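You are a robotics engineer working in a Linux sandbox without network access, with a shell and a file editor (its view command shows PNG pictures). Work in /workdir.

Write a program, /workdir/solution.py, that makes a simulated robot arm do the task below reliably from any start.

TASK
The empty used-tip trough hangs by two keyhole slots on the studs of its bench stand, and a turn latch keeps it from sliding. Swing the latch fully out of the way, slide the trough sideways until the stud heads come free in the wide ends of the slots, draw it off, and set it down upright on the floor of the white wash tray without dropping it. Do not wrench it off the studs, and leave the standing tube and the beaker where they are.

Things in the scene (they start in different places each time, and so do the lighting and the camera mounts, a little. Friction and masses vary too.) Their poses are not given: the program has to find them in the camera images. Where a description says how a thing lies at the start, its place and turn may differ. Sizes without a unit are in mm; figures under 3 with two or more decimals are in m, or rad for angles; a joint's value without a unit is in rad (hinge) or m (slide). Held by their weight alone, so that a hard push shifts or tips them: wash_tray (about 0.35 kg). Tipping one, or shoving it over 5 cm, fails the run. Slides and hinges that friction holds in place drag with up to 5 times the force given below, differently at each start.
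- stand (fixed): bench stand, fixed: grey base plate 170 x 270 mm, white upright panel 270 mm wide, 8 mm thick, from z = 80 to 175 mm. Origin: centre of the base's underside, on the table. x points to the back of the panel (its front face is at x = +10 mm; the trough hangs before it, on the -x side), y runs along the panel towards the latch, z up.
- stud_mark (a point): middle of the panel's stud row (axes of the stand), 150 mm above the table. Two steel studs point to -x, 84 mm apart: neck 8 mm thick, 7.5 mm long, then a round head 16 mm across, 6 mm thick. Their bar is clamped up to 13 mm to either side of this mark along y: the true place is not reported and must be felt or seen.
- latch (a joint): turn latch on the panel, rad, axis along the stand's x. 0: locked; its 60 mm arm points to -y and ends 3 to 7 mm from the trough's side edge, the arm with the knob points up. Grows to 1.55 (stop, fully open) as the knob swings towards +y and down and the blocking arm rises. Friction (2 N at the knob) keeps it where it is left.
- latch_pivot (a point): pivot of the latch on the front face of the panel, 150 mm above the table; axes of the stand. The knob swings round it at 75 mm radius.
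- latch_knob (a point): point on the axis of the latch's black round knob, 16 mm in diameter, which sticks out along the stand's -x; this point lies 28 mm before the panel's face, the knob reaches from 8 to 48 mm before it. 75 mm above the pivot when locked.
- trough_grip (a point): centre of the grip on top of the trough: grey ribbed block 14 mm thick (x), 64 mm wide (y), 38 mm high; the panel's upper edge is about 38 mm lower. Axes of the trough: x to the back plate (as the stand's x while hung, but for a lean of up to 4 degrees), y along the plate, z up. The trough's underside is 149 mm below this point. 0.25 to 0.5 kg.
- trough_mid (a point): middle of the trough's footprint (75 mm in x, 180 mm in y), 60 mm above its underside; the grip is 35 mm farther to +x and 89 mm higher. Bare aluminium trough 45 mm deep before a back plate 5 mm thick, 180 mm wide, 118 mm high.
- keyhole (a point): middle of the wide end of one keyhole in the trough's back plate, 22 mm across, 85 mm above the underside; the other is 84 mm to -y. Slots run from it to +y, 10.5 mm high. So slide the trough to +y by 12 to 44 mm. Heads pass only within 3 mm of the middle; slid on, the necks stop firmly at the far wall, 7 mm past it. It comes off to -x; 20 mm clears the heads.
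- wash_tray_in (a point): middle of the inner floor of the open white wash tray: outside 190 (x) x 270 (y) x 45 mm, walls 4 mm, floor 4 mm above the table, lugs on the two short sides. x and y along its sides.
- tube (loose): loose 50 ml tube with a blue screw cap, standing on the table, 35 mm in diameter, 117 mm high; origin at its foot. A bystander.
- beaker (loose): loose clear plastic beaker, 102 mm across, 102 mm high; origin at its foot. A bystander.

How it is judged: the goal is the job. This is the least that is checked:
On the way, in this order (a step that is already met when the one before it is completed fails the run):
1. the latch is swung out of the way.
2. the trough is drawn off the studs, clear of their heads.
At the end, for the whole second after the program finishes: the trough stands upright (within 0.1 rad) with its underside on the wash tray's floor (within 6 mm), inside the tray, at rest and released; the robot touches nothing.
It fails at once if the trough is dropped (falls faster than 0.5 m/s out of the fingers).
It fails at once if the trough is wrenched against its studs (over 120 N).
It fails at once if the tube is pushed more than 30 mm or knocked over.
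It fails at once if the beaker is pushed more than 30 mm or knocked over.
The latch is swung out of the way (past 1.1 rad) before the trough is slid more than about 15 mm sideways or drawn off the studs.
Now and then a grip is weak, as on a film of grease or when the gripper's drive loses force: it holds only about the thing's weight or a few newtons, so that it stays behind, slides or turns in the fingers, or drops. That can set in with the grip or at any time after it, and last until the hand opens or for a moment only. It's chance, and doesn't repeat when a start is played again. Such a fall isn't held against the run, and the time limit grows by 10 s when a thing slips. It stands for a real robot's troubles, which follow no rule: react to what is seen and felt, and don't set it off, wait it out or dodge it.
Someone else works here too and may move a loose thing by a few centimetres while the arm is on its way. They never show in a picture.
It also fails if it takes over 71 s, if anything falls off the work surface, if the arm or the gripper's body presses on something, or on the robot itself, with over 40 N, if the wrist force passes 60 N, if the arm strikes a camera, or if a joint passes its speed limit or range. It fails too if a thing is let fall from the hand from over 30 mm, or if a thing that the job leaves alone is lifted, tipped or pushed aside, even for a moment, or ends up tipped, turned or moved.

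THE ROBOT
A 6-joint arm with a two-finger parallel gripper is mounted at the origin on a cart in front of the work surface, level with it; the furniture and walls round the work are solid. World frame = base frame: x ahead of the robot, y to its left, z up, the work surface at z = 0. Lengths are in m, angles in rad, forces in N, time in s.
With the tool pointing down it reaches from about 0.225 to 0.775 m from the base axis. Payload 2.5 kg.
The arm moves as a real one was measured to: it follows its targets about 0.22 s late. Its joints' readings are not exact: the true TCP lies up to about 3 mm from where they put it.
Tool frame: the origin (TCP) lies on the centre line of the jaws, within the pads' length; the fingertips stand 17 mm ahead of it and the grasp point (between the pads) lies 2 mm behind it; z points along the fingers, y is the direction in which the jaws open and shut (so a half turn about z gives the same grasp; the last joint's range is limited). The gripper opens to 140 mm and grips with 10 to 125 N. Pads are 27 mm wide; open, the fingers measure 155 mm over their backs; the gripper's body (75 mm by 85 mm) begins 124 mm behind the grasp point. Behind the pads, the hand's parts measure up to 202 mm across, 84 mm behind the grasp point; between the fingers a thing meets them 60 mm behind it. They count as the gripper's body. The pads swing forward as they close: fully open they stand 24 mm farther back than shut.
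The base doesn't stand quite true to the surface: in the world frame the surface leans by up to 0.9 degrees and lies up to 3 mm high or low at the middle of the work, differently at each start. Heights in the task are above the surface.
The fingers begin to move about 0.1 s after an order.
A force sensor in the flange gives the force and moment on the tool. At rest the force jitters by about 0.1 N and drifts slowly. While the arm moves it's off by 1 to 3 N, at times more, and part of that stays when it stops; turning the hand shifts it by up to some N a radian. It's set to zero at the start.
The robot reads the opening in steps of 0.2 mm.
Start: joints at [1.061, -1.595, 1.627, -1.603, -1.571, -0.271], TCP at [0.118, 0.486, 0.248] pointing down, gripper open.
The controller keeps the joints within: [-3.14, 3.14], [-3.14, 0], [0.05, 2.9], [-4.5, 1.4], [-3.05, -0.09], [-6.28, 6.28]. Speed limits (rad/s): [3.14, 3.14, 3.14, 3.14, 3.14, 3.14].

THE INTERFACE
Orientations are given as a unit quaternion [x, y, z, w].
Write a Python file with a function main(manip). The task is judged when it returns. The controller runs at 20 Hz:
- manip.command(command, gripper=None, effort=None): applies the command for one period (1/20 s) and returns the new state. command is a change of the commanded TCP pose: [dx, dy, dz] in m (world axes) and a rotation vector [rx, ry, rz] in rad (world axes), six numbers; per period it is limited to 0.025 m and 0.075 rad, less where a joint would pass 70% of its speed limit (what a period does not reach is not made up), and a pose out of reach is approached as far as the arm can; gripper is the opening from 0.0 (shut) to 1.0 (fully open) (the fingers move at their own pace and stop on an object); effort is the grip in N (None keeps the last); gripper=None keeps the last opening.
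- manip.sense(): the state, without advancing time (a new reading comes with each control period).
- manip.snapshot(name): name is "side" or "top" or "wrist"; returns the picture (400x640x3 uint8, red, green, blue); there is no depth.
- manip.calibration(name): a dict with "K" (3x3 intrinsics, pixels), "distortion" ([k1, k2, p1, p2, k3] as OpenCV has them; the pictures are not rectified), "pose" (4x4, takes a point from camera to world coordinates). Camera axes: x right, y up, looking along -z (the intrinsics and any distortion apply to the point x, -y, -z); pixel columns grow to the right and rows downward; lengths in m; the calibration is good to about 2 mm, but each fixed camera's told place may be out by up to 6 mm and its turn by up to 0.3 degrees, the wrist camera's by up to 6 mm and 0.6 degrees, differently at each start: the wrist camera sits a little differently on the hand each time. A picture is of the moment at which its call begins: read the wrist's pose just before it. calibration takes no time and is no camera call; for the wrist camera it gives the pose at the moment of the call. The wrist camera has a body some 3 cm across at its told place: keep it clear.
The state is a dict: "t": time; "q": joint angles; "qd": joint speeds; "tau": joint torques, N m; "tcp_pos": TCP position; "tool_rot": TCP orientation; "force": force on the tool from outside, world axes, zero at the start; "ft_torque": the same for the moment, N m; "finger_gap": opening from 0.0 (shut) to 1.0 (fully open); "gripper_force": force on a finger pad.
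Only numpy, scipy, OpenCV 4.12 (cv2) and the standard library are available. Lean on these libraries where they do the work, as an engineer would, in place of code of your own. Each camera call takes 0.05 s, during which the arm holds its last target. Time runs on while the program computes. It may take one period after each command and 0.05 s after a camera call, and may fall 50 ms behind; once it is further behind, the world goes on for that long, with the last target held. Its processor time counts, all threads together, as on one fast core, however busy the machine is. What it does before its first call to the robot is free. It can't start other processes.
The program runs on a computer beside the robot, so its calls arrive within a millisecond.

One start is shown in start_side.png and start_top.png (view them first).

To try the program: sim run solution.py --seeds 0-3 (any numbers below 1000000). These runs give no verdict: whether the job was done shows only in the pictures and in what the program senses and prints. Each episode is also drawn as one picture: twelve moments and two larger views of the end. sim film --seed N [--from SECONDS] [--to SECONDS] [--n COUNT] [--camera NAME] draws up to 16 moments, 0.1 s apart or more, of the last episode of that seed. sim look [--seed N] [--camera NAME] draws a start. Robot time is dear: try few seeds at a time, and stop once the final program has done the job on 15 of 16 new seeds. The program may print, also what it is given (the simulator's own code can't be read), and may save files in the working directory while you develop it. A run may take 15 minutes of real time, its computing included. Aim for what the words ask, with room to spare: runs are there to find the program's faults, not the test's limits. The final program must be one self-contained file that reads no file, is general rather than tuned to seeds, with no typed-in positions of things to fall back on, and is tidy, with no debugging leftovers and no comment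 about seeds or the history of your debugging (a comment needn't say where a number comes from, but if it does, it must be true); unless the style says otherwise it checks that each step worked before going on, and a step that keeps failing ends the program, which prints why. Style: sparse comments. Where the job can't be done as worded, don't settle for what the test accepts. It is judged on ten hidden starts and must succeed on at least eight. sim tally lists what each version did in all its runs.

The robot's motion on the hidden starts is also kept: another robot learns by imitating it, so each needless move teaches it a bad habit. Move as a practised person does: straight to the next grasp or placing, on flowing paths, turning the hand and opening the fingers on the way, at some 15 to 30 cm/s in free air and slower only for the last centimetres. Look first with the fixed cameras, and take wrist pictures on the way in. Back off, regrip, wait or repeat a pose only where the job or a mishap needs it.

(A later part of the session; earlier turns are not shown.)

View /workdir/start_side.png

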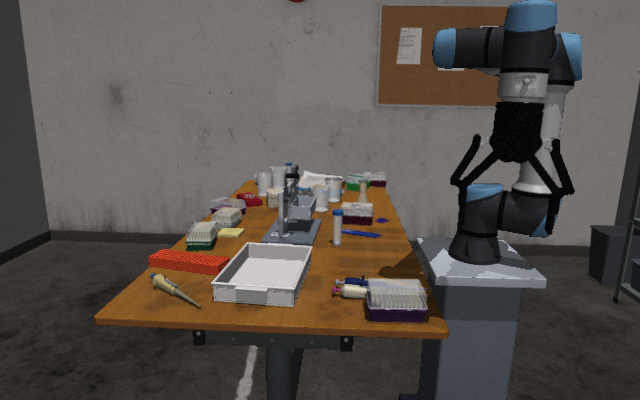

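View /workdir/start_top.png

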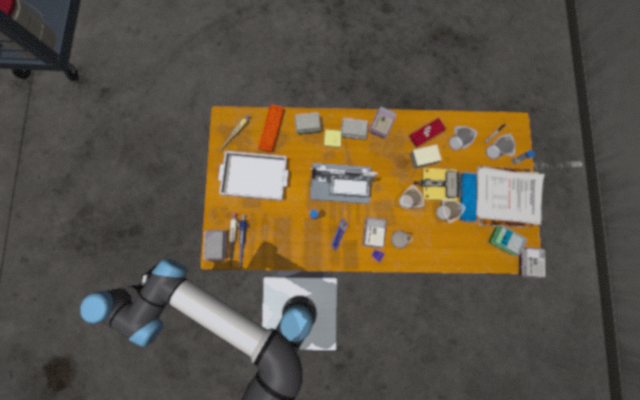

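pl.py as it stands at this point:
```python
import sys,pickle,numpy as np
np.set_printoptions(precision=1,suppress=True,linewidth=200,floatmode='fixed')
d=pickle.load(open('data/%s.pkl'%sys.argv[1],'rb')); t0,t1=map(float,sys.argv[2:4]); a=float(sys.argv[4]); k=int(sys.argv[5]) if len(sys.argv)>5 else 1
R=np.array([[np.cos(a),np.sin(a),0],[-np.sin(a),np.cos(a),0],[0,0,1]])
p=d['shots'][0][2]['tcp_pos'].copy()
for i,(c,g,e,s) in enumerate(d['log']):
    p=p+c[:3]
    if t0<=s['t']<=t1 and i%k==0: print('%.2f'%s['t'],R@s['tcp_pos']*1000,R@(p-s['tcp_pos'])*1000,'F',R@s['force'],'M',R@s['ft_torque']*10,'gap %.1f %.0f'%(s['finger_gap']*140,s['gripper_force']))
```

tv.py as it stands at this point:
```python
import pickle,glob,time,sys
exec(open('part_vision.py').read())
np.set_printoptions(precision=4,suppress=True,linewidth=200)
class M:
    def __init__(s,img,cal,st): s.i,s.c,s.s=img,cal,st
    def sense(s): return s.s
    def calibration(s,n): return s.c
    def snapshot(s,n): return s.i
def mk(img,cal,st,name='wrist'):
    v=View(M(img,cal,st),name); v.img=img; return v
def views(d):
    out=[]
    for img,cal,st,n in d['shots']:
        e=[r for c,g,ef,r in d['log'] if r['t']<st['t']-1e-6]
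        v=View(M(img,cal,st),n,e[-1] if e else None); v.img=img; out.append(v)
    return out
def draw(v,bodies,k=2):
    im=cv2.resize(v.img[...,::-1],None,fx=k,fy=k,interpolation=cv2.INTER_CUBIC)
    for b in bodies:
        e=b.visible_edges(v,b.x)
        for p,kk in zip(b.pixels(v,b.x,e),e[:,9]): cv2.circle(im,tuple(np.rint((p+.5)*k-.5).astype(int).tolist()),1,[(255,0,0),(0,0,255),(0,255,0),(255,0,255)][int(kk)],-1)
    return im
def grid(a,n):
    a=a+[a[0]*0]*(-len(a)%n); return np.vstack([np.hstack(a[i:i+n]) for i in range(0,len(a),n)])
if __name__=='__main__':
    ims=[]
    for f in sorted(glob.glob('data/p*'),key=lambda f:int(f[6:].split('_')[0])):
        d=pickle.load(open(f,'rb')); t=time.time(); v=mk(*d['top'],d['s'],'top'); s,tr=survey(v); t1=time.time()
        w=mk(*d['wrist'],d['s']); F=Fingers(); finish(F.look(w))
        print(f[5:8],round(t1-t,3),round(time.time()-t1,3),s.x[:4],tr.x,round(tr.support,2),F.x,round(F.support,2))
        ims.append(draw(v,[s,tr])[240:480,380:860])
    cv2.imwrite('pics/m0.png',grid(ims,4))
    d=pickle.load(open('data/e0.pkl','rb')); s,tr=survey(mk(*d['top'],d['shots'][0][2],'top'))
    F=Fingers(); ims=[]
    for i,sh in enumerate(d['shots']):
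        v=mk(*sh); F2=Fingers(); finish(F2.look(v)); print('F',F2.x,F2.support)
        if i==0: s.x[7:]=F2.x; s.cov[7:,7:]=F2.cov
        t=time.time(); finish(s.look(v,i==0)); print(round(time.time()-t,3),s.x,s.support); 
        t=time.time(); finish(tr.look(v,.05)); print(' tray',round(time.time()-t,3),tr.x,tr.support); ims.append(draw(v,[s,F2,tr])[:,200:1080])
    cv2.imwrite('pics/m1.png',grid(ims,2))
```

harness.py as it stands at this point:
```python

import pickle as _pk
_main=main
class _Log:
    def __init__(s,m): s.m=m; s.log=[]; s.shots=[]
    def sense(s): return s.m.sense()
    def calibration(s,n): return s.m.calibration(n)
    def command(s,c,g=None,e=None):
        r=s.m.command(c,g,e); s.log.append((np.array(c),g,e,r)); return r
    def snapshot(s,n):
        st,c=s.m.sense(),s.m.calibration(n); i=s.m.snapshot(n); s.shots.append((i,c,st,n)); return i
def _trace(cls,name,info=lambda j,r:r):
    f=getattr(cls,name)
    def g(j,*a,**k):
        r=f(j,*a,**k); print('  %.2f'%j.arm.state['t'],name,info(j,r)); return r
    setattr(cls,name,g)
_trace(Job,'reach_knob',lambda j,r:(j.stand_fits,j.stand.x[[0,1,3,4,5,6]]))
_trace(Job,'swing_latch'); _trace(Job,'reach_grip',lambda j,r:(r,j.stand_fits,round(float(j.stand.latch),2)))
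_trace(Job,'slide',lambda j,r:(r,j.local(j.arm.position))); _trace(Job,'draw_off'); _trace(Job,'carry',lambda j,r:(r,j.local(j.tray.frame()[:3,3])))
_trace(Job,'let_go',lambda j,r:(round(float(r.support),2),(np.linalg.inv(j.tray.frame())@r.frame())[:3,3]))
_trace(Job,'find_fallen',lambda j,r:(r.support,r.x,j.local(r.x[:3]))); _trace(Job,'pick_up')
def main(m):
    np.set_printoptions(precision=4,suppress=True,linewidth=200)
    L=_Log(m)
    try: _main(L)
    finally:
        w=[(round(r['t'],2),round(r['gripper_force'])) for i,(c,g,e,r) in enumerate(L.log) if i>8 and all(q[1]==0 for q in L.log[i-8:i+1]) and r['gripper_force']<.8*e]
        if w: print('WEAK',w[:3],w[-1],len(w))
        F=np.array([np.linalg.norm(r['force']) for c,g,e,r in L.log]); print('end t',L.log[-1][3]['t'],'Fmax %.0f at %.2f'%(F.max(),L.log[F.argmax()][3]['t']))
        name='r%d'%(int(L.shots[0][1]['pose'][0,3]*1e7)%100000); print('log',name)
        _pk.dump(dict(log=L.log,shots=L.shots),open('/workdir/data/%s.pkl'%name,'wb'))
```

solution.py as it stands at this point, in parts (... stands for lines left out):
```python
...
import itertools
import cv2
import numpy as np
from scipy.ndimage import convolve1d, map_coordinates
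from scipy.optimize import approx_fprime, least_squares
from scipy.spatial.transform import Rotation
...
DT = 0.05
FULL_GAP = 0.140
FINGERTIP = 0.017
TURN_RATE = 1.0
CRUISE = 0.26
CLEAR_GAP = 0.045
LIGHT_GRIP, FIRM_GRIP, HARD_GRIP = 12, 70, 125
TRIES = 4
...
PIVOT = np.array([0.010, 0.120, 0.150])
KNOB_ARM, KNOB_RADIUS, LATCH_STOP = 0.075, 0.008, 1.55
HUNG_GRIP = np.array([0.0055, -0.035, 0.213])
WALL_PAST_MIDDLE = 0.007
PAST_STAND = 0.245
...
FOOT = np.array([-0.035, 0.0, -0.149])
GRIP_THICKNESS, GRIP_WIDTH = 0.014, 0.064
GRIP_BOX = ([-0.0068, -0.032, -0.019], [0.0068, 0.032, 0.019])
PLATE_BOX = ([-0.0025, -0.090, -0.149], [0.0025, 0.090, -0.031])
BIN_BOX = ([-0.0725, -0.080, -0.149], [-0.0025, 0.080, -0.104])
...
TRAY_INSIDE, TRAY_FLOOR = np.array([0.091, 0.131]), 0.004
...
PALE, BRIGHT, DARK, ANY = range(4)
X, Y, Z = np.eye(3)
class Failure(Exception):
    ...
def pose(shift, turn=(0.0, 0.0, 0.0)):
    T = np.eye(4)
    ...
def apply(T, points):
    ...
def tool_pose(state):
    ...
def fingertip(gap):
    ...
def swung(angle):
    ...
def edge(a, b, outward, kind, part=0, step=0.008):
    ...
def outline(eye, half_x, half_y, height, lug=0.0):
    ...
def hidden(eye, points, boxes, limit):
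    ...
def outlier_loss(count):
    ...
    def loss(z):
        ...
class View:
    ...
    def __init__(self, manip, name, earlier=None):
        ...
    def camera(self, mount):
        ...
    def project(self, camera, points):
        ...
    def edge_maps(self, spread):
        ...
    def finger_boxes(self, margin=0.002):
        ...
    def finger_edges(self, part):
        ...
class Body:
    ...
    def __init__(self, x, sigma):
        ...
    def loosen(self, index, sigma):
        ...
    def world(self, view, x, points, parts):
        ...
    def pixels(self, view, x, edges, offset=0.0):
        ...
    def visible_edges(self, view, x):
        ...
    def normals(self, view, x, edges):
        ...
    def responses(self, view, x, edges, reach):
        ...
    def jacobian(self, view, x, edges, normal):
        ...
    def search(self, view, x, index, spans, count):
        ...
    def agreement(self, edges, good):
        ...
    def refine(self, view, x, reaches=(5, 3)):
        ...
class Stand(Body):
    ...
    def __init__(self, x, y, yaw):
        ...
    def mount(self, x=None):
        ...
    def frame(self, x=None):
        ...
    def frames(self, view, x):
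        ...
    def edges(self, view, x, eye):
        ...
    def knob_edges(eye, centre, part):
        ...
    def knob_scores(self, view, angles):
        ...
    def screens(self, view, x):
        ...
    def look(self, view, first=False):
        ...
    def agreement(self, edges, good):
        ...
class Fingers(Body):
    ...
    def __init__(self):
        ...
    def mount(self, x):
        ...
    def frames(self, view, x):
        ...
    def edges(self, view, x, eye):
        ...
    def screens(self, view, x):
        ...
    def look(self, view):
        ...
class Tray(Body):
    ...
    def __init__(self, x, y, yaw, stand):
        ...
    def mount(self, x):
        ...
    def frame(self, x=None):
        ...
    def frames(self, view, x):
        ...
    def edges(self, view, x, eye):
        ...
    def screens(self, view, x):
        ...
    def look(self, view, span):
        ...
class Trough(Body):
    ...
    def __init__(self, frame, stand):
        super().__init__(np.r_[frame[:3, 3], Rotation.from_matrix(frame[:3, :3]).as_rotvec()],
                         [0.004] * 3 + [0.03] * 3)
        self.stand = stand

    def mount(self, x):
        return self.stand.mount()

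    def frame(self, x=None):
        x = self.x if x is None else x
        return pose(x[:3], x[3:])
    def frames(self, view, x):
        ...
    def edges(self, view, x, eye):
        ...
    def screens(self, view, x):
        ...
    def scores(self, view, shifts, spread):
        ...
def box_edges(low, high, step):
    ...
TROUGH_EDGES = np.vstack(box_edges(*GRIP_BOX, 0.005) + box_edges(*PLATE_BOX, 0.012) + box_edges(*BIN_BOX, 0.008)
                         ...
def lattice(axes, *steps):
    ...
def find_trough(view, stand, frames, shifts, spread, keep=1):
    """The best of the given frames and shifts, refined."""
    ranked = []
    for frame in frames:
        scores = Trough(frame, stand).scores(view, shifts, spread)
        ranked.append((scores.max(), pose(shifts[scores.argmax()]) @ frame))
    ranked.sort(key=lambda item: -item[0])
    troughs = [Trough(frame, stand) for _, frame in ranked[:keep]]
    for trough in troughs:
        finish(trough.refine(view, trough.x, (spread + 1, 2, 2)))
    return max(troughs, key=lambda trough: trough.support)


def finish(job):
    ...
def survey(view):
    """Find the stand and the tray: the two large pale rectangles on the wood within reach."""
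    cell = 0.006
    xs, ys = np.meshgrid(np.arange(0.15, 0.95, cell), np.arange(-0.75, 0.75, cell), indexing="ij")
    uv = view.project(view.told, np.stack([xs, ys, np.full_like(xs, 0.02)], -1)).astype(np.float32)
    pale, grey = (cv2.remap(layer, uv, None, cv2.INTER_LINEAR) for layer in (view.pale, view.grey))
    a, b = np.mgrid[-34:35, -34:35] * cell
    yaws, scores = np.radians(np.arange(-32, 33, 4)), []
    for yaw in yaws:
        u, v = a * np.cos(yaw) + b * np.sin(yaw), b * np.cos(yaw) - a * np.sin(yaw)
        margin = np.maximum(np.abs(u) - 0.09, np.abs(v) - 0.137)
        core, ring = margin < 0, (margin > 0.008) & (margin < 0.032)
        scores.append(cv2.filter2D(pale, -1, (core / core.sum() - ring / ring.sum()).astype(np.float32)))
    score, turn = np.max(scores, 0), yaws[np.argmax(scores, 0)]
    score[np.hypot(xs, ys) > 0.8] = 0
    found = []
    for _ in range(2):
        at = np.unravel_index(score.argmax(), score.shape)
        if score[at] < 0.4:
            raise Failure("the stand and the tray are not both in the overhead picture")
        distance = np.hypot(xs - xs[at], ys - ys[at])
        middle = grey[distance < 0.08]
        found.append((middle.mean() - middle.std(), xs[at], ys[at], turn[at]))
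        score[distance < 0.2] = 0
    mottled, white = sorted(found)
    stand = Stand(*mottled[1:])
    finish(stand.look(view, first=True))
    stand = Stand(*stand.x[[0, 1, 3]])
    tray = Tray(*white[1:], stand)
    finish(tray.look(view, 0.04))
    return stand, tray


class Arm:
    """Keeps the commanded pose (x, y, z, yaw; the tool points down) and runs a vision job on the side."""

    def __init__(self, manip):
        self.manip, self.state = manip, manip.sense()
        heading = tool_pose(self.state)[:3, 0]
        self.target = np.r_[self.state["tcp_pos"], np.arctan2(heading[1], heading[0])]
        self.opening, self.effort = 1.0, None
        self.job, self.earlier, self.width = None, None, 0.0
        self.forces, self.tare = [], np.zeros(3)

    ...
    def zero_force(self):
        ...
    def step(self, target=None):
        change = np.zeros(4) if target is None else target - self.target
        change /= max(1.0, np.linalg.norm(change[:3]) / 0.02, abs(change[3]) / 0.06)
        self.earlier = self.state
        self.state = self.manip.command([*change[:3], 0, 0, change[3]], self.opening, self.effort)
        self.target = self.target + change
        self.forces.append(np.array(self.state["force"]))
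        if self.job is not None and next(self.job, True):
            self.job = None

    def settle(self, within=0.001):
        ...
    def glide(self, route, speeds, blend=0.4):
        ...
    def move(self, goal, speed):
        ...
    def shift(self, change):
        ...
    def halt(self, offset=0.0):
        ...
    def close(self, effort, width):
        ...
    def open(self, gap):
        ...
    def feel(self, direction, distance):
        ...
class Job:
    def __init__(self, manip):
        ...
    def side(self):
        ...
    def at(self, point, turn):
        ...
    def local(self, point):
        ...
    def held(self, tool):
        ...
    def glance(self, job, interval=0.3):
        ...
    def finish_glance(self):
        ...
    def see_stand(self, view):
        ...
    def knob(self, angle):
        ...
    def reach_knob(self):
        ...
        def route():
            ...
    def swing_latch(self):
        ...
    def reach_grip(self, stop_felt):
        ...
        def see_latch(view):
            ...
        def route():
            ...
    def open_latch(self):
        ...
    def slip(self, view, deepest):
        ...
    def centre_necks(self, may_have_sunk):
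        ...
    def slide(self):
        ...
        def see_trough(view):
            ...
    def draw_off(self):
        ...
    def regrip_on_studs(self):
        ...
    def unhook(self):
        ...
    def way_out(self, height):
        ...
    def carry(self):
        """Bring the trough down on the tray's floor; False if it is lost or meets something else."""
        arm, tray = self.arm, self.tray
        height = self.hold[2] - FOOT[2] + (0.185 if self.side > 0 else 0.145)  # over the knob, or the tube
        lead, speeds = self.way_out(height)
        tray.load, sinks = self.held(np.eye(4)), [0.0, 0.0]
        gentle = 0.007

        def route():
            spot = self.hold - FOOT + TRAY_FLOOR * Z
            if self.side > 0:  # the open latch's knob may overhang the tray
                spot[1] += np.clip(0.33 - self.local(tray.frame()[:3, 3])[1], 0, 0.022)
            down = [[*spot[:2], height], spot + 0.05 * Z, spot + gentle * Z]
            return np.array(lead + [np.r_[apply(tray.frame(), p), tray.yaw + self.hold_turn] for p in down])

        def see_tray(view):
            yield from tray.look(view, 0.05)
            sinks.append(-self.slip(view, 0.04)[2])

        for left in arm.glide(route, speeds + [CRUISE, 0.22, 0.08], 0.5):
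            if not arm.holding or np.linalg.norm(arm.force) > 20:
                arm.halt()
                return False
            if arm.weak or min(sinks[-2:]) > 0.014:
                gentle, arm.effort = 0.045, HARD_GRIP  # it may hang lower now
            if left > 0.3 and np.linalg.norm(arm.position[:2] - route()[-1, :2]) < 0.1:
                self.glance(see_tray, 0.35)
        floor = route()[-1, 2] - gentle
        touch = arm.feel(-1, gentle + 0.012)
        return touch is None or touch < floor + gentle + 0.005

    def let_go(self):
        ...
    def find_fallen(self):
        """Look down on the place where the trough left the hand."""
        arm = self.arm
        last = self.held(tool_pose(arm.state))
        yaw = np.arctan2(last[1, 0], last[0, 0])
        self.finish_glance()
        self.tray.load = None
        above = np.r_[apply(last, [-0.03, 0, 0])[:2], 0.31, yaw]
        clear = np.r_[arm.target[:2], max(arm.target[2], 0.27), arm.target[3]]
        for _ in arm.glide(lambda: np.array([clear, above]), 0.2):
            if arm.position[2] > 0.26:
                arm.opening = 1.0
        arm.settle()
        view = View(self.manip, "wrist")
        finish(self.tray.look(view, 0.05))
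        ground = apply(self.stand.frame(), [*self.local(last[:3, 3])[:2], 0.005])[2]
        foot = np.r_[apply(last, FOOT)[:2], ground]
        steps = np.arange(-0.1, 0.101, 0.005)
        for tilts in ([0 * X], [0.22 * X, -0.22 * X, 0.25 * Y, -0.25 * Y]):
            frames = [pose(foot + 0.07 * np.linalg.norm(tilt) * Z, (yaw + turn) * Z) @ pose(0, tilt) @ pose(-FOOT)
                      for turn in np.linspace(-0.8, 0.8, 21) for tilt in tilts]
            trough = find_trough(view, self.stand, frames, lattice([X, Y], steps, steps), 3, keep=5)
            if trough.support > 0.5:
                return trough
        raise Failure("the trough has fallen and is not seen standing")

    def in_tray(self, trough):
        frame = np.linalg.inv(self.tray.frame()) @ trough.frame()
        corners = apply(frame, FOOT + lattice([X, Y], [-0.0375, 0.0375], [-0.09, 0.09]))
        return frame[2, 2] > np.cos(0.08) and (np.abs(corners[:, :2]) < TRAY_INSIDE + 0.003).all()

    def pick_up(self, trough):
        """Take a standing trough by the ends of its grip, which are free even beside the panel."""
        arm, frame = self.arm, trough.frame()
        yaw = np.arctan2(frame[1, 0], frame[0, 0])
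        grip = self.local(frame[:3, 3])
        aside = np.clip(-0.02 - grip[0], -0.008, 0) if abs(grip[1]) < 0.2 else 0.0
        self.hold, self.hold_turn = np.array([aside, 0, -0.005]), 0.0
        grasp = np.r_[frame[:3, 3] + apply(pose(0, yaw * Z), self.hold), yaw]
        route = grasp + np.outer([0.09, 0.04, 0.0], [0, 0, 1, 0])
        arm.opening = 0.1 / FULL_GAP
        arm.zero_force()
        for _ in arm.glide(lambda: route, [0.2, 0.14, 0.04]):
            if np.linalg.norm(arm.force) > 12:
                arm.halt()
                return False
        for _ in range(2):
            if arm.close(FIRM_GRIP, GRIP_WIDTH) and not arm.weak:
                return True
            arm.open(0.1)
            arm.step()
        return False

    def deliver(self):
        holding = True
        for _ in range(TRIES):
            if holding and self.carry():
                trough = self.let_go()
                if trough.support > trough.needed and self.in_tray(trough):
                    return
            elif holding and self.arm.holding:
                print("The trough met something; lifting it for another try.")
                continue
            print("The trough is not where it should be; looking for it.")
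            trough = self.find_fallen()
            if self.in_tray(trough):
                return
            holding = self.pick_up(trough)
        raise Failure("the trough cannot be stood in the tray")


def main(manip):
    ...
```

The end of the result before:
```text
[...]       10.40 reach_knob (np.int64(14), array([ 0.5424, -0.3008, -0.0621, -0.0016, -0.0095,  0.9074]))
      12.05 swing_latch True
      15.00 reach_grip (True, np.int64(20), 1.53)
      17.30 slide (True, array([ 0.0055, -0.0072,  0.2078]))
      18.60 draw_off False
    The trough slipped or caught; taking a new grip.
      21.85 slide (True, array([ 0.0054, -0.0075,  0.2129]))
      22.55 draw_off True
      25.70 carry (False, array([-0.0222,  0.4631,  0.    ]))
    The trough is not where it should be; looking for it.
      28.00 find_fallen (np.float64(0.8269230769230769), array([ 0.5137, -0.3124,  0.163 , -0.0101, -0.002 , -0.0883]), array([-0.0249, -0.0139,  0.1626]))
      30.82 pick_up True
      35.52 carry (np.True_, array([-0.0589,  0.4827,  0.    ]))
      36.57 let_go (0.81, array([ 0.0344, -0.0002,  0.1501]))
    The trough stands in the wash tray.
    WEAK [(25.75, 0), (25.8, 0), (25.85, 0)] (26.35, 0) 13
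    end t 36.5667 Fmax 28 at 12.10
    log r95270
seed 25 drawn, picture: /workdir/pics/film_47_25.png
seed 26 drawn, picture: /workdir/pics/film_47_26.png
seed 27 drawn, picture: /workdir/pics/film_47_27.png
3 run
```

```bash
cd /workdir; cat > inj2.py <<'E'

_ca=Job.carry; _f={}
def _carry(j):
    if _f.get('c'): return _ca(j)
    _f['c']=1; a=j.arm; lead,sp=j.way_out(.33); T=j.tray.frame()
    P=lambda y,z:np.r_[apply(T,[.035,-j.side*y,z]),j.tray.yaw+np.pi/2]
    sg=1 if j.side>0 else 1
    finish(a.glide(lambda:np.array(lead+[P(-.065,.33),P(-.065,.195)]),sp+[.2,.15])); a.settle(); a.feel(-1,.02)
    a.opening=.02/.14
    for _ in range(2): a.step()
    a.opening=.03/.14
    for _ in range(10): a.step()
    a.move(a.target+[0,0,.06,0],.1); a.opening=0
    for _ in range(8): a.step()
    return False
Job.carry=_carry
E
cat solution.py inj2.py harness.py > dev2.py; sim run dev2.py --seeds 25,28
```

```text
seed 25: ran (33.49 s, 4.59 s of it while the program computed)
  peaks (forces smoothed over 0.04 s; joint_speed as a share of its limit): {'wrist_N': 56.48, 'joint_speed': 0.45}
  printed:
      3.30 reach_knob (np.int64(3), array([ 0.5893,  0.0304, -0.0458, -0.0037,  0.0049,  0.0445]))
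      5.90 swing_latch True
      8.85 reach_grip (True, np.int64(9), 1.53)
      11.65 slide (True, array([0.0046, 0.0031, 0.2079]))
      12.35 draw_off True
      19.00 carry (False, array([ 0.0182, -0.3315, -0.    ]))
    The trough is not where it should be; looking for it.
      21.20 find_fallen (np.float64(0.5256410256410257), array([ 0.6245, -0.3499,  0.1522,  0.0046, -0.0216, -0.0403]), array([ 0.054 , -0.3788,  0.1509]))
      22.83 pick_up False
    The trough is not where it should be; looking for it.
      24.18 find_fallen (np.float64(0.6538461538461539), array([ 0.6264, -0.3175,  0.1615, -0.2509, -0.0113,  0.0653]), array([ 0.0544, -0.3464,  0.1603]))
      28.38 pick_up False
    The trough is not where it should be; looking for it.
    Stopped: the trough has fallen and is not seen standing
    WEAK [(19.05, 0), (19.1, 0), (19.15, 0)] (19.45, 0) 9
    end t 29.925 Fmax 60 at 22.83
    log r39996
seed 28: ran (38.48 s, 2.52 s of it while the program computed)
  peaks (forces smoothed over 0.04 s; joint_speed as a share of its limit): {'wrist_N': 25.98, 'joint_speed': 0.45}
  printed:
      3.15 reach_knob (np.int64(3), array([ 0.5648,  0.0996, -0.179 , -0.0048, -0.0103,  0.0142]))
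      6.00 swing_latch True
      8.95 reach_grip (True, np.int64(9), 1.56)
      11.35 slide (True, array([ 0.0055, -0.0056,  0.2077]))
      12.05 draw_off True
      19.35 carry (False, array([ 0.1075, -0.4   , -0.    ]))
    The trough is not where it should be; looking for it.
      21.55 find_fallen (np.float64(0.5396825396825397), array([ 0.6871, -0.3334,  0.1604,  0.0158, -0.012 ,  0.0854]), array([ 0.2007, -0.4048,  0.1529]))
      25.66 pick_up False
    The trough is not where it should be; looking for it.
      27.21 find_fallen (np.float64(0.6206896551724138), array([ 0.6285, -0.3287,  0.1719, -0.221 , -0.0549,  0.1305]), array([ 0.1423, -0.4107,  0.165 ]))
      31.77 pick_up True
      36.08 carry (np.True_, array([ 0.1062, -0.4059, -0.    ]))
      37.12 let_go (0.47, array([ 0.0415, -0.0147,  0.1514]))
    The trough stands in the wash tray.
    WEAK [(19.4, 0), (19.45, 0), (19.5, 0)] (24.86, 0) 13
    end t 37.125 Fmax 28 at 6.00
    log r48741
seed 25 drawn, picture: /workdir/pics/film_49_25.png
seed 28 drawn, picture: /workdir/pics/film_49_28.png
2 run
```

```bash
cd /workdir; cat > t5.py <<'E'
from tv import *
ims=[]
for name in ('r39996','r48741'):
    d=pickle.load(open('data/%s.pkl'%name,'rb'))
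    for i,sh in enumerate(d['shots']):
        if sh[2]['t']>20 and sh[2]['finger_gap']>.6: ims.append(cv2.resize(sh[0][:,100:540,::-1],None,fx=1.45,fy=1.45,interpolation=cv2.INTER_CUBIC)); print(name,i,sh[2]['t'])
    pickle.dump(d,open('data/f_%s.pkl'%name,'wb'))
cv2.imwrite('pics/m0.png',grid(ims,3))
E
python3 t5.py; python3 pl.py r39996 21.3 23.3 0 2
```

View /workdir/pics/m0.png

```text
r39996 15 21.2
r39996 16 24.1833
r39996 17 29.925
r48741 14 21.55
r48741 15 27.2083
r48741 22 37.125
21.73 [ 600.4 -367.1  310.0] [ 1.0  0.7 -3.0] F [ 0.0  0.7 -0.1] M [-0.2  0.0  0.0] gap 140.0 0
21.83 [ 600.7 -366.9  309.0] [  3.7   2.7 -11.3] F [-1.0  0.8  0.0] M [-0.5  0.1 -0.0] gap 117.6 0
21.93 [ 602.3 -365.9  304.7] [  7.3   5.5 -22.7] F [-0.7  0.9  0.7] M [-0.5  0.2  0.0] gap 100.1 0
22.03 [ 605.5 -363.8  295.4] [ 10.1   7.6 -31.7] F [-0.7  0.6  1.5] M [-0.6  0.2 -0.1] gap 100.0 0
22.13 [ 610.1 -360.7  281.7] [ 10.5   8.1 -35.7] F [-1.3  1.5  0.6] M [-0.4 -0.0 -0.0] gap 100.0 0
22.23 [ 615.2 -357.2  265.6] [  8.4   6.7 -35.7] F [-0.3  1.0  0.4] M [-0.4 -0.3 -0.0] gap 100.0 0
22.33 [ 619.5 -354.1  249.0] [  5.0   4.2 -33.8] F [-0.3  1.0  0.4] M [-0.2 -0.5 -0.0] gap 100.0 0
22.43 [ 622.3 -352.1  233.2] [  2.2   2.2 -31.4] F [-0.5  1.5  0.3] M [-0.3 -0.5 -0.1] gap 100.0 0
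22.53 [ 623.7 -351.0  218.4] [  0.8   1.1 -27.6] F [-0.5  1.4  1.1] M [-0.4 -0.3 -0.0] gap 100.0 0
22.63 [ 624.2 -350.4  205.2] [  0.2   0.5 -21.5] F [-0.8  0.6  1.0] M [-0.3 -0.2 -0.1] gap 100.0 0
22.73 [ 624.4 -350.2  194.7] [  0.0   0.3 -15.4] F [0.3 0.6 1.2] M [-0.5 -0.1 -0.1] gap 100.0 0
22.83 [ 626.5 -349.9  191.1] [-1.2 -0.1  0.7] F [ 0.7  9.5 59.1] M [56.9 -6.4 -0.2] gap 100.1 29
22.93 [ 627.0 -349.7  191.6] [-1.7 -0.3  1.3] F [ 0.4  7.3 42.7] M [40.8 -4.7 -0.1] gap 100.1 21
23.03 [ 626.2 -349.8  192.6] [-1.0 -0.1  6.5] F [-0.1  4.0 19.7] M [18.2 -1.6 -0.1] gap 100.1 10
23.13 [ 625.3 -349.9  194.4] [-0.0 -0.0 18.5] F [ 0.1  1.2 -1.4] M [-0.6  0.2 -0.0] gap 100.0 0
23.23 [ 625.2 -349.9  201.3] [ 0.1 -0.0 30.4] F [-0.8  0.4 -0.8] M [-0.4 -0.2 -0.1] gap 100.0 0
```

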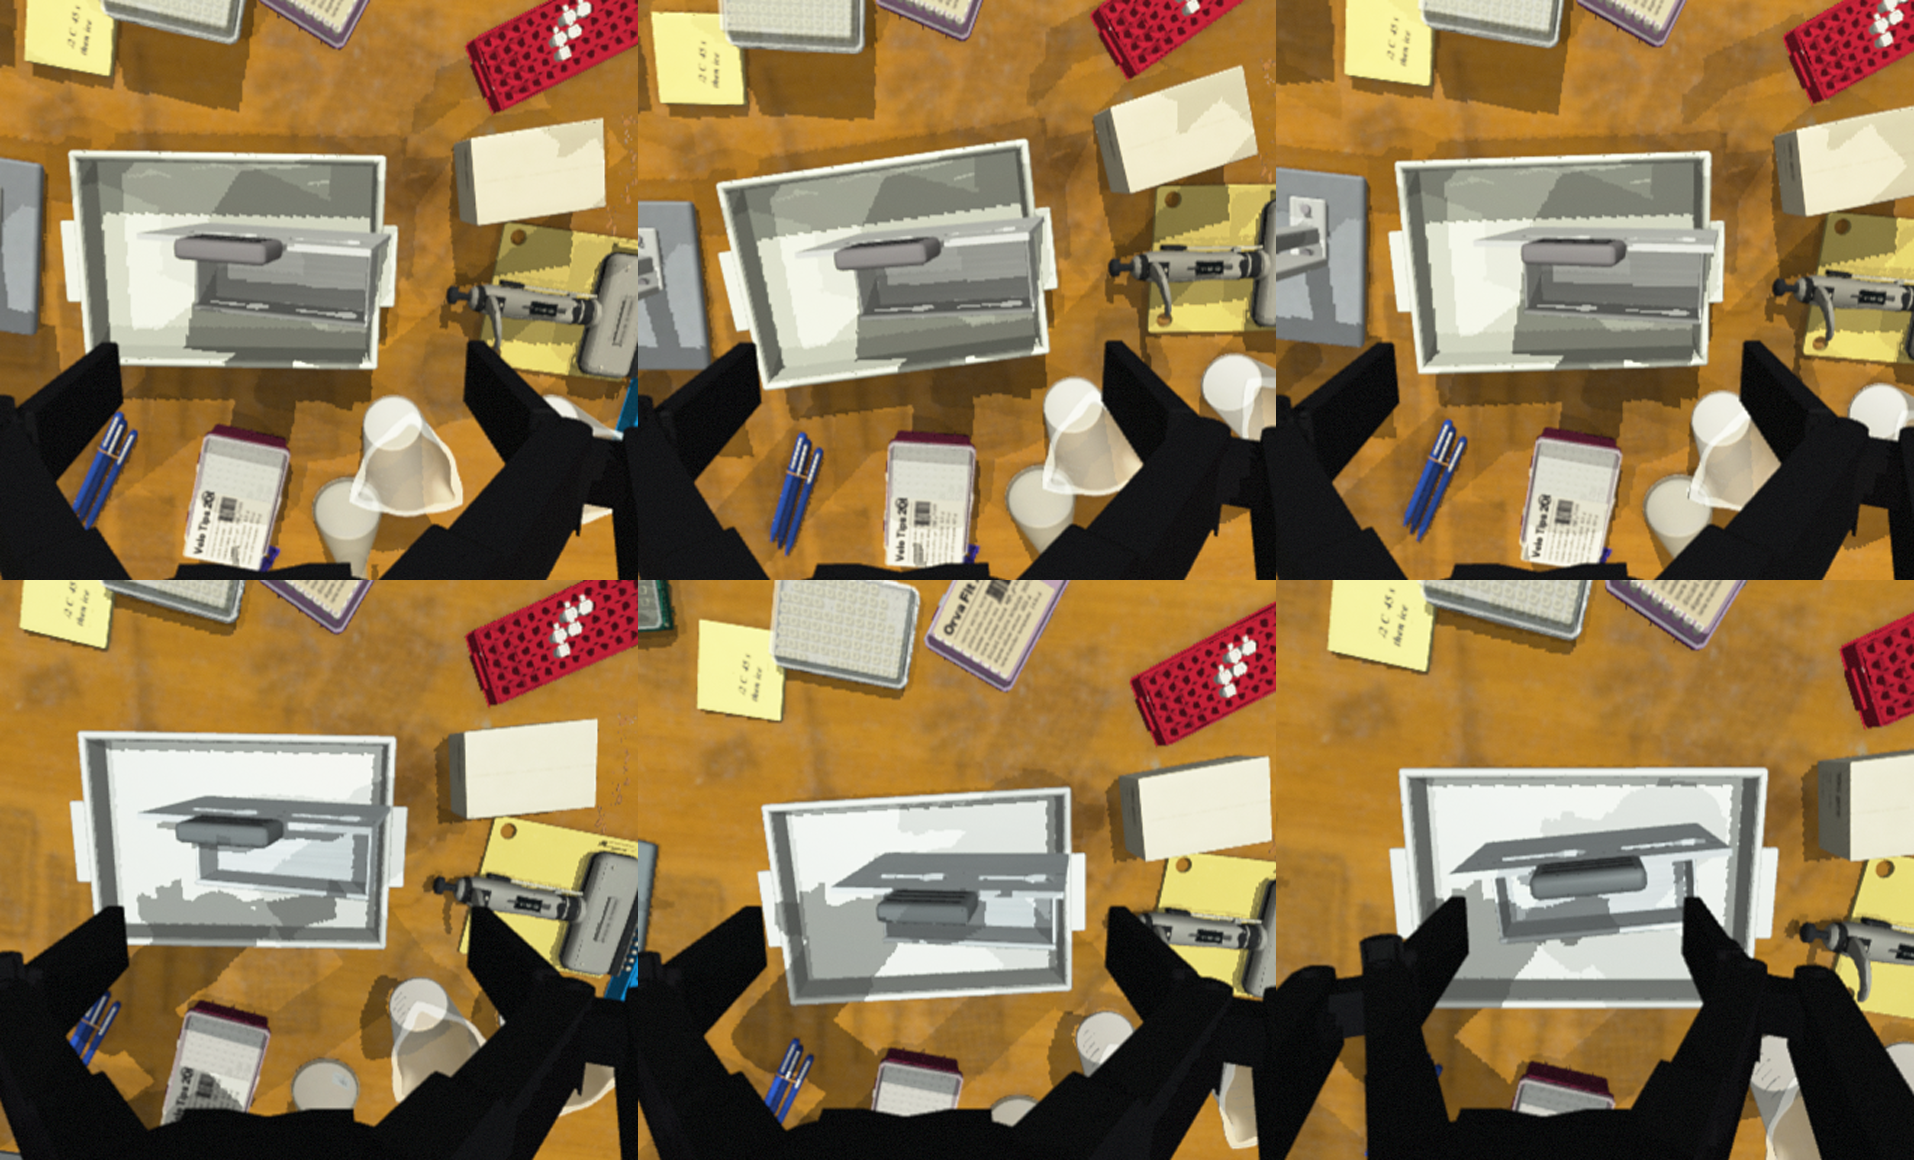

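```bash
cd /workdir; cat > t6.py <<'E'
from tv import *
ims=[]
for name,idx in (('f_r39996',(15,16,17)),('f_r48741',(14,15)),('r78720',None),('r95270',None)):
    d=pickle.load(open('data/%s.pkl'%name,'rb')); V=views(d)
    s,tr=survey(V[0]); F=Fingers(); finish(F.look(V[1])); s.x[7:13]=F.x; s.cov[7:13,7:13]=F.cov
    for i in range(2,5): finish(s.look(V[i],i==2))
    for i in idx or [i for i,v in enumerate(V) if i>5 and v.gap>.13]:
        v=V[i]; t=time.time(); yaw=np.arctan2(v.tool[1,0],v.tool[0,0]); foot=np.r_[v.tool[:2,3],.005]
        steps=np.arange(-.08,.081,.005)
        tilts=[0*X,.14*X,-.14*X,.27*X,-.27*X,.25*Y,-.25*Y]
        frames=[pose(foot+0.08*np.linalg.norm(tilt)*Z,(yaw+turn)*Z)@pose(0,tilt)@pose(-FOOT) for turn in np.linspace(-.7,.7,21) for tilt in tilts]
        sh=lattice([X,Y],steps,steps); rk=[]
        for f in frames:
            sc=Trough(f,s).scores(v,sh,3); rk.append((sc.max(),pose(sh[sc.argmax()])@f))
        rk.sort(key=lambda r:-r[0]); out=[]
        for sc,f in rk[:12]:
            T=Trough(f,s); finish(T.refine(v,T.x,(4,2,2))); out.append((T.support,T.scores(v,np.zeros((1,3)),1)[0],T.scores(v,np.zeros((1,3)),2)[0],sc,T))
        out.sort(key=lambda r:-r[2]); print(name,i,round(time.time()-t,1))
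        for o in out[:4]: print('   ',np.round(o[:4],2),o[4].x)
        ims.append(draw(v,[out[0][4]])[100:550,350:950])
cv2.imwrite('pics/m0.png',grid(ims,3))
E
OMP_NUM_THREADS=1 python3 t6.py
```

View /workdir/pics/m0.png

```text
f_r39996 15 2.3
    [0.73 0.61 0.81 0.77] [ 0.627  -0.315   0.1641 -0.2628 -0.0179  0.0696]
    [0.7  0.56 0.8  0.85] [ 0.6272 -0.3151  0.1637 -0.2736 -0.0154  0.0671]
    [0.6  0.54 0.74 0.75] [ 0.6279 -0.3293  0.1638 -0.16   -0.0156  0.0453]
    [0.48 0.34 0.6  0.7 ] [ 0.6289 -0.3216  0.1611 -0.15   -0.0176  0.0999]
f_r39996 16 2.5
    [0.6  0.56 0.74 0.83] [ 0.6274 -0.3156  0.1647 -0.2934 -0.0246  0.0767]
    [0.51 0.47 0.72 0.82] [ 0.6311 -0.3144  0.1733 -0.2712 -0.0313  0.0278]
    [0.41 0.37 0.62 0.68] [ 0.6315 -0.3145  0.1699 -0.2963 -0.0183 -0.0088]
    [0.4  0.34 0.62 0.69] [ 0.6305 -0.3165  0.1714 -0.254  -0.0379  0.1376]
f_r39996 17 2.6
    [0.5  0.51 0.73 0.67] [ 0.628  -0.3159  0.1668 -0.2858 -0.0299  0.0968]
    [0.56 0.56 0.71 0.76] [ 0.6287 -0.3221  0.1713 -0.2425 -0.0291  0.0598]
    [0.45 0.36 0.62 0.65] [ 0.6308 -0.3137  0.1678 -0.2764 -0.0053 -0.0497]
    [0.41 0.36 0.6  0.74] [ 0.6284 -0.3129  0.1678 -0.3123 -0.0013  0.0097]
f_r48741 14 1.8
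    [0.52 0.47 0.78 0.81] [ 0.6303 -0.327   0.1731 -0.259  -0.0475  0.1378]
    [0.54 0.44 0.7  0.74] [ 0.6277 -0.3272  0.1679 -0.2595 -0.0417  0.0975]
    [0.52 0.46 0.68 0.7 ] [ 0.6872 -0.3292  0.1525 -0.0093 -0.0136  0.1947]
    [0.5  0.35 0.68 0.75] [ 0.6284 -0.3382  0.1682 -0.1449  0.0067  0.23  ]
f_r48741 15 1.6
    [0.61 0.61 0.82 0.74] [ 0.6289 -0.3271  0.1706 -0.2374 -0.0511  0.1324]
    [0.51 0.47 0.69 0.64] [ 0.6284 -0.3272  0.1699 -0.2532 -0.0443  0.1955]
    [0.51 0.48 0.67 0.66] [ 0.6349 -0.328   0.1709 -0.2261 -0.011   0.1229]
    [0.47 0.45 0.62 0.72] [ 0.6361 -0.3356  0.1653 -0.1566  0.0087  0.1303]
r78720 28 1.7
    [0.82 0.7  0.8  0.82] [0.4977 0.1282 0.1562 0.003  0.0169 0.0944]
    [0.76 0.67 0.8  0.81] [ 0.4975  0.1283  0.1547 -0.0004  0.0191  0.0894]
    [0.63 0.5  0.71 0.7 ] [0.497  0.1287 0.15   0.0166 0.0225 0.1587]
    [0.58 0.54 0.69 0.65] [0.5    0.1112 0.1606 0.1346 0.0322 0.0672]
r95270 27 1.6
    [0.88 0.83 0.92 0.93] [ 0.5136 -0.3143  0.1633  0.0009 -0.003  -0.0909]
    [0.79 0.78 0.9  0.89] [ 0.5138 -0.3119  0.1627 -0.0116 -0.0005 -0.0831]
    [0.72 0.56 0.83 0.82] [ 0.5124 -0.3148  0.1546  0.0003  0.0144 -0.1442]
    [0.73 0.65 0.8  0.78] [ 0.5152 -0.3029  0.1669 -0.0928  0.0025 -0.0813]
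```

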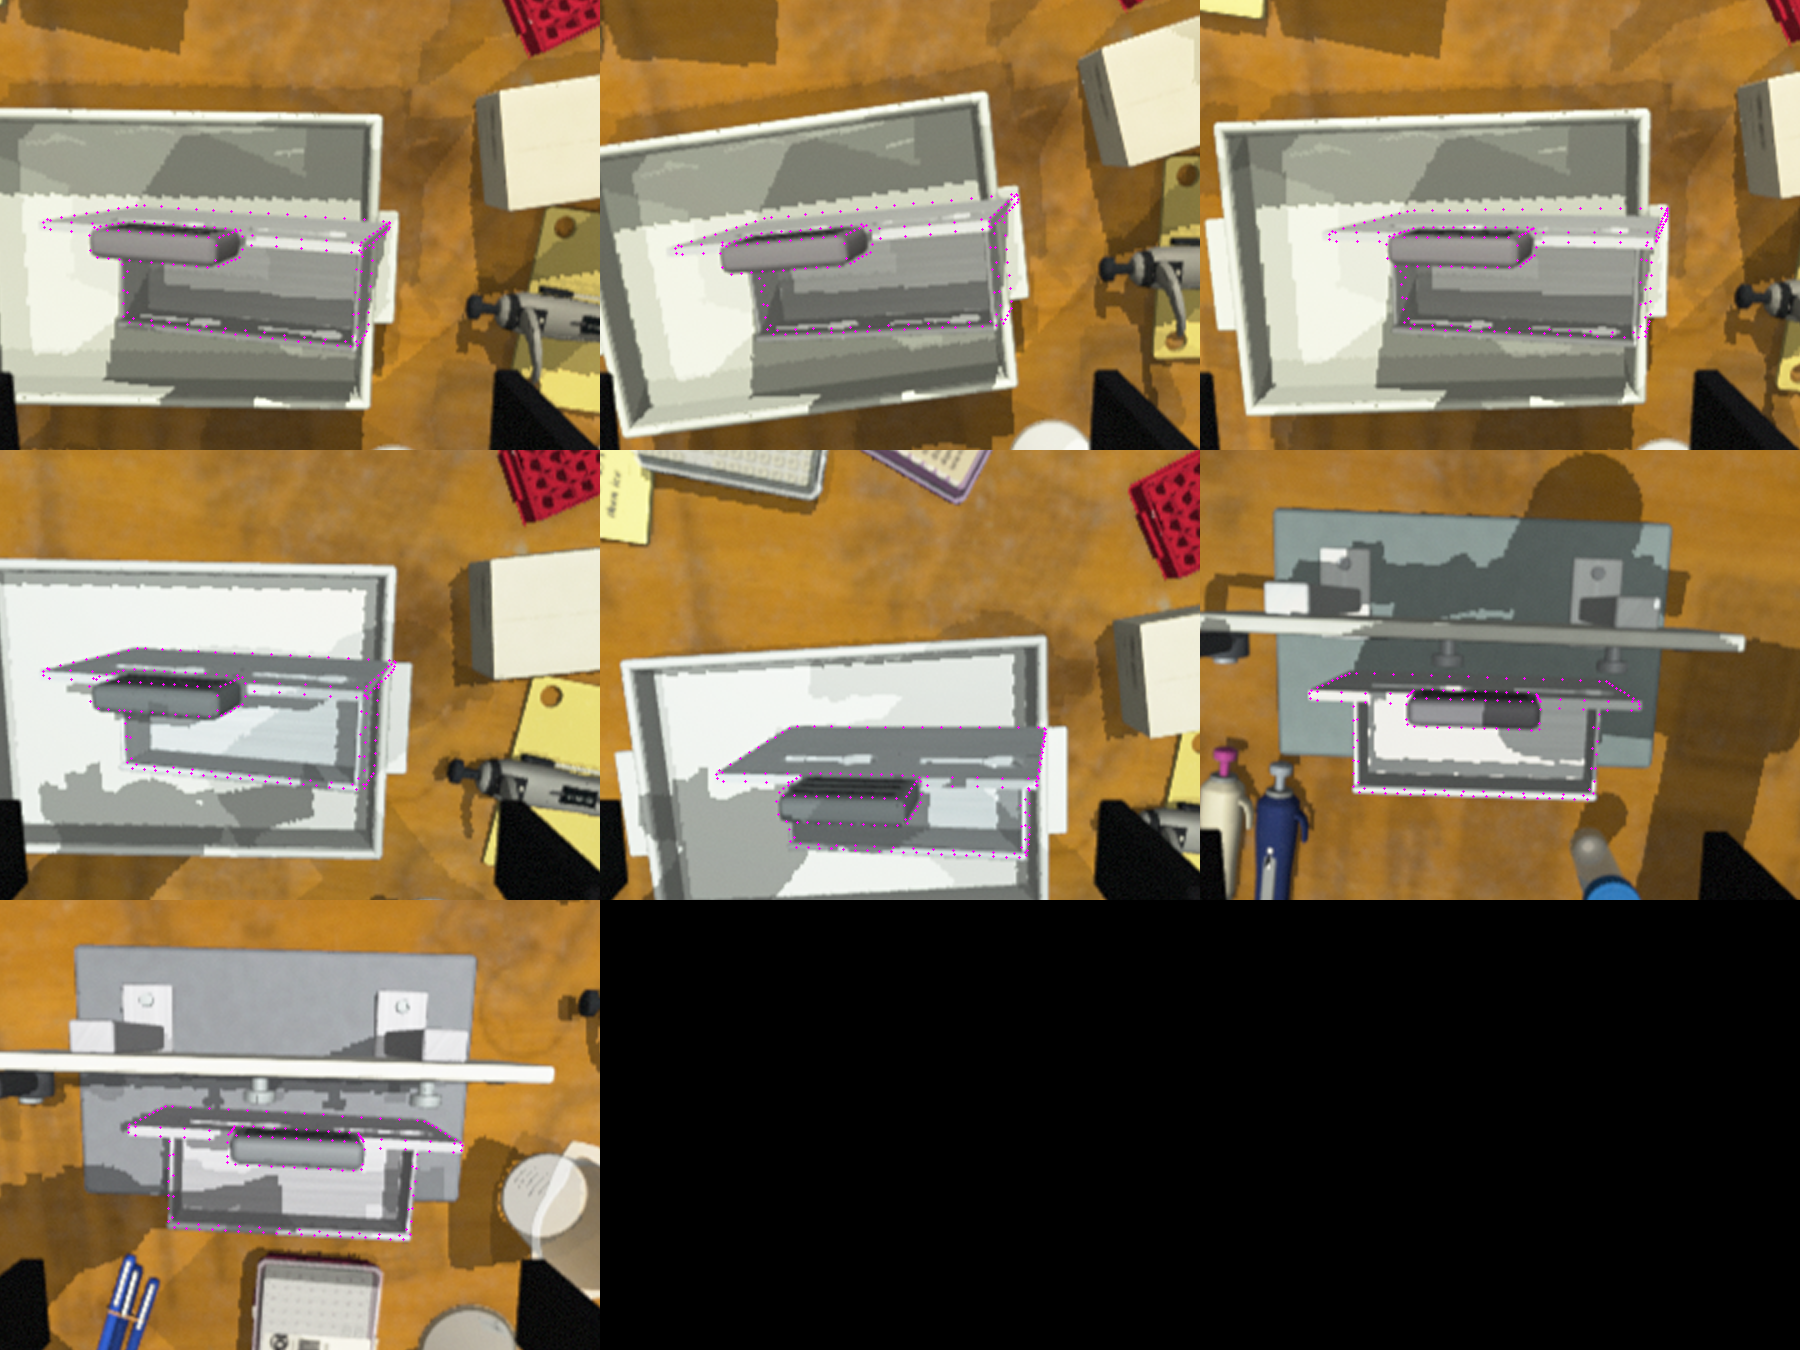

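```bash
cd /workdir; python3 - <<'E'
s=open('part_vision.py').read()
s=s.replace('''    return max(troughs, key=lambda trough: trough.support)''','''        trough.match = trough.scores(view, np.zeros((1, 3)), 2)[0]
    return max(troughs, key=lambda trough: trough.match)''')
s=s.replace('''        self.stand = stand

    def mount(self, x):
        return self.stand.mount()

    def frame(self, x=None):
        x = self.x if x is None else x
        return pose(x[:3], x[3:])''','''        self.stand, self.match = stand, 0.0

    def mount(self, x):
        return self.stand.mount()

    def frame(self, x=None):
        x = self.x if x is None else x
        return pose(x[:3], x[3:])''')
open('part_vision.py','w').write(s)
s=open('part_motion.py').read()
s=s.replace('''    """Keeps the commanded pose (x, y, z, yaw; the tool points down) and runs a vision job on the side."""''','''    """Keeps the commanded pose (x, y, z, yaw; a lean from upright) and runs a vision job on the side."""''')
s=s.replace('''        self.opening, self.effort = 1.0, None
''','''        self.lean, self.wanted_lean = np.zeros(3), np.zeros(3)
        self.opening, self.effort = 1.0, None
''')
s=s.replace('''        self.earlier = self.state
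        self.state = self.manip.command([*change[:3], 0, 0, change[3]], self.opening, self.effort)
        self.target = self.target + change
''','''        lean = self.lean + np.clip(self.wanted_lean - self.lean, -0.02, 0.02)
        after, turn, before = Rotation.from_rotvec([lean, change[3] * Z, self.lean])
        self.earlier = self.state
        self.state = self.manip.command(np.r_[change[:3], (after * turn * before.inv()).as_rotvec()],
                                        self.opening, self.effort)
        self.target, self.lean = self.target + change, lean
''')
s=s.replace('''        gentle = 0.007

''','''        gentle = 0.007 if arm.width == GRIP_THICKNESS else 0.02
        lifted = min(arm.position[2] + 0.03, height - 0.02)

''')
s=s.replace('''            if arm.weak or min''','''            if arm.position[2] > lifted:
                arm.wanted_lean = np.zeros(3)
            if arm.weak or min''')
a=s.index("        steps = np.arange(-0.1, 0.101"); b=s.index("    def in_tray")
s=s[:a]+'''        steps = np.arange(-0.08, 0.081, 0.005)
        tilts = [0 * X] + [sign * tilt for sign in (-1, 1) for tilt in (0.14 * X, 0.27 * X, 0.25 * Y)]
        frames = [pose(foot + 0.08 * np.linalg.norm(tilt) * Z, (yaw + turn) * Z) @ pose(0, tilt) @ pose(-FOOT)
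                  for turn in np.linspace(-0.7, 0.7, 21) for tilt in tilts]
        trough = find_trough(view, self.stand, frames, lattice([X, Y], steps, steps), 3, keep=12)
        if trough.match < 0.7:
            raise Failure("the trough has fallen and is not seen standing")
        return trough

'''+s[b:]
s=s.replace('''                arm.opening = 1.0
''','''                arm.opening, arm.wanted_lean = 1.0, np.zeros(3)
''').replace("max(arm.target[2], 0.27)","max(arm.target[2], 0.28)")
a=s.index("        grasp = np.r_[frame[:3, 3] + apply"); b=s.index("            if np.linalg.norm(arm.force) > 12")
s=s[:a]+'''        lean = Rotation.from_matrix(frame[:3, :3] @ pose(0, -yaw * Z)[:3, :3]).as_rotvec()
        arm.opening, arm.wanted_lean = 0.1 / FULL_GAP, lean * (np.linalg.norm(lean) > 0.06)
        route = np.array([[*apply(frame, self.hold + back * Z), yaw] for back in (0.1, 0.055, 0.0)])
        arm.zero_force()
        for _ in arm.glide(lambda: route, [0.15, 0.12, 0.03]):
'''+s[b:]
s=s.replace("if trough.support > trough.needed and self.in_tray(trough):","if trough.match > 0.5 and self.in_tray(trough):")
open('part_motion.py','w').write(s)
s=open('harness.py').read().replace("float(r.support)","float(r.match)").replace("(r.support,","(r.match,"); open('harness.py','w').write(s)
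E
cat part_vision.py part_motion.py > solution.py; cat solution.py inj2.py harness.py > dev2.py; sim run dev2.py --seeds 25,28,27
```

```text
seed 25: ran (32.58 s, 1.53 s of it while the program computed)
  peaks (forces smoothed over 0.04 s; joint_speed as a share of its limit): {'wrist_N': 17.77, 'joint_speed': 0.45}
  printed:
      3.30 reach_knob (np.int64(3), array([ 0.5893,  0.0304, -0.0458, -0.0037,  0.0049,  0.0445]))
      5.90 swing_latch True
      8.85 reach_grip (True, np.int64(9), 1.53)
      11.65 slide (True, array([0.0046, 0.0031, 0.2079]))
      12.35 draw_off True
      19.00 carry (False, array([ 0.0182, -0.3315, -0.    ]))
    The trough is not where it should be; looking for it.
      21.20 find_fallen (np.float32(0.8041235), array([ 0.6265, -0.3156,  0.1646, -0.2653, -0.0145,  0.0702]), array([ 0.0544, -0.3445,  0.1634]))
      26.38 pick_up True
      30.18 carry (np.True_, array([ 0.0218, -0.3284, -0.    ]))
      31.23 let_go (0.72, array([0.0352, 0.0025, 0.1482]))
    The trough stands in the wash tray.
    WEAK [(19.05, 0), (19.1, 0), (19.15, 0)] (19.45, 0) 9
    end t 31.2333 Fmax 19 at 5.90
    log r39996
seed 28: ran (32.22 s, 1.52 s of it while the program computed)
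  peaks (forces smoothed over 0.04 s; joint_speed as a share of its limit): {'wrist_N': 25.98, 'joint_speed': 0.45}
  printed:
      3.15 reach_knob (np.int64(3), array([ 0.5648,  0.0996, -0.179 , -0.0048, -0.0103,  0.0142]))
      6.00 swing_latch True
      8.95 reach_grip (True, np.int64(9), 1.56)
      11.35 slide (True, array([ 0.0055, -0.0057,  0.2077]))
      12.05 draw_off True
      19.35 carry (False, array([ 0.1075, -0.4   , -0.    ]))
    The trough is not where it should be; looking for it.
      21.55 find_fallen (np.float32(0.79013586), array([ 0.6292, -0.3252,  0.1764, -0.2801, -0.0571,  0.1353]), array([ 0.1424, -0.4072,  0.1695]))
      26.68 pick_up True
      29.82 carry (np.True_, array([ 0.106, -0.406, -0.   ]))
      30.88 let_go (0.85, array([0.033 , 0.0052, 0.1496]))
    The trough stands in the wash tray.
    WEAK [(19.4, 0), (19.45, 0), (19.5, 0)] (19.75, 0) 8
    end t 30.875 Fmax 28 at 6.00
    log r48741
seed 27: ran (32.79 s, 1.44 s of it while the program computed)
  peaks (forces smoothed over 0.04 s; joint_speed as a share of its limit): {'wrist_N': 23.78, 'joint_speed': 0.43}; upsets: ['wash_tray was moved 32 mm at 16.0 s']
  printed:
      4.15 reach_knob (np.int64(3), array([ 0.5424, -0.3003, -0.0618, -0.0025, -0.0105,  0.0044]))
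      6.40 swing_latch True
      9.35 reach_grip (True, np.int64(9), 1.56)
      11.65 slide (True, array([ 0.0052, -0.0071,  0.2078]))
      12.35 draw_off True
      19.25 carry (False, array([-0.0225,  0.4628,  0.    ]))
    The trough is not where it should be; looking for it.
      21.45 find_fallen (np.float32(0.87722874), array([ 0.5934,  0.2155,  0.1544,  0.0185, -0.0056, -0.0356]), array([0.0214, 0.5176, 0.1535]))
      26.34 pick_up True
      30.39 carry (np.True_, array([-0.0567,  0.4804,  0.    ]))
      31.44 let_go (0.88, array([ 0.0353, -0.    ,  0.1522]))
    The trough stands in the wash tray.
    WEAK [(19.3, 0), (19.35, 0), (19.4, 0)] (19.65, 0) 8
    end t 31.4417 Fmax 26 at 6.40
    log r95270
seed 25 drawn, picture: /workdir/pics/film_52_25.png
seed 27 drawn, picture: /workdir/pics/film_52_27.png
seed 28 drawn, picture: /workdir/pics/film_52_28.png
3 run
```

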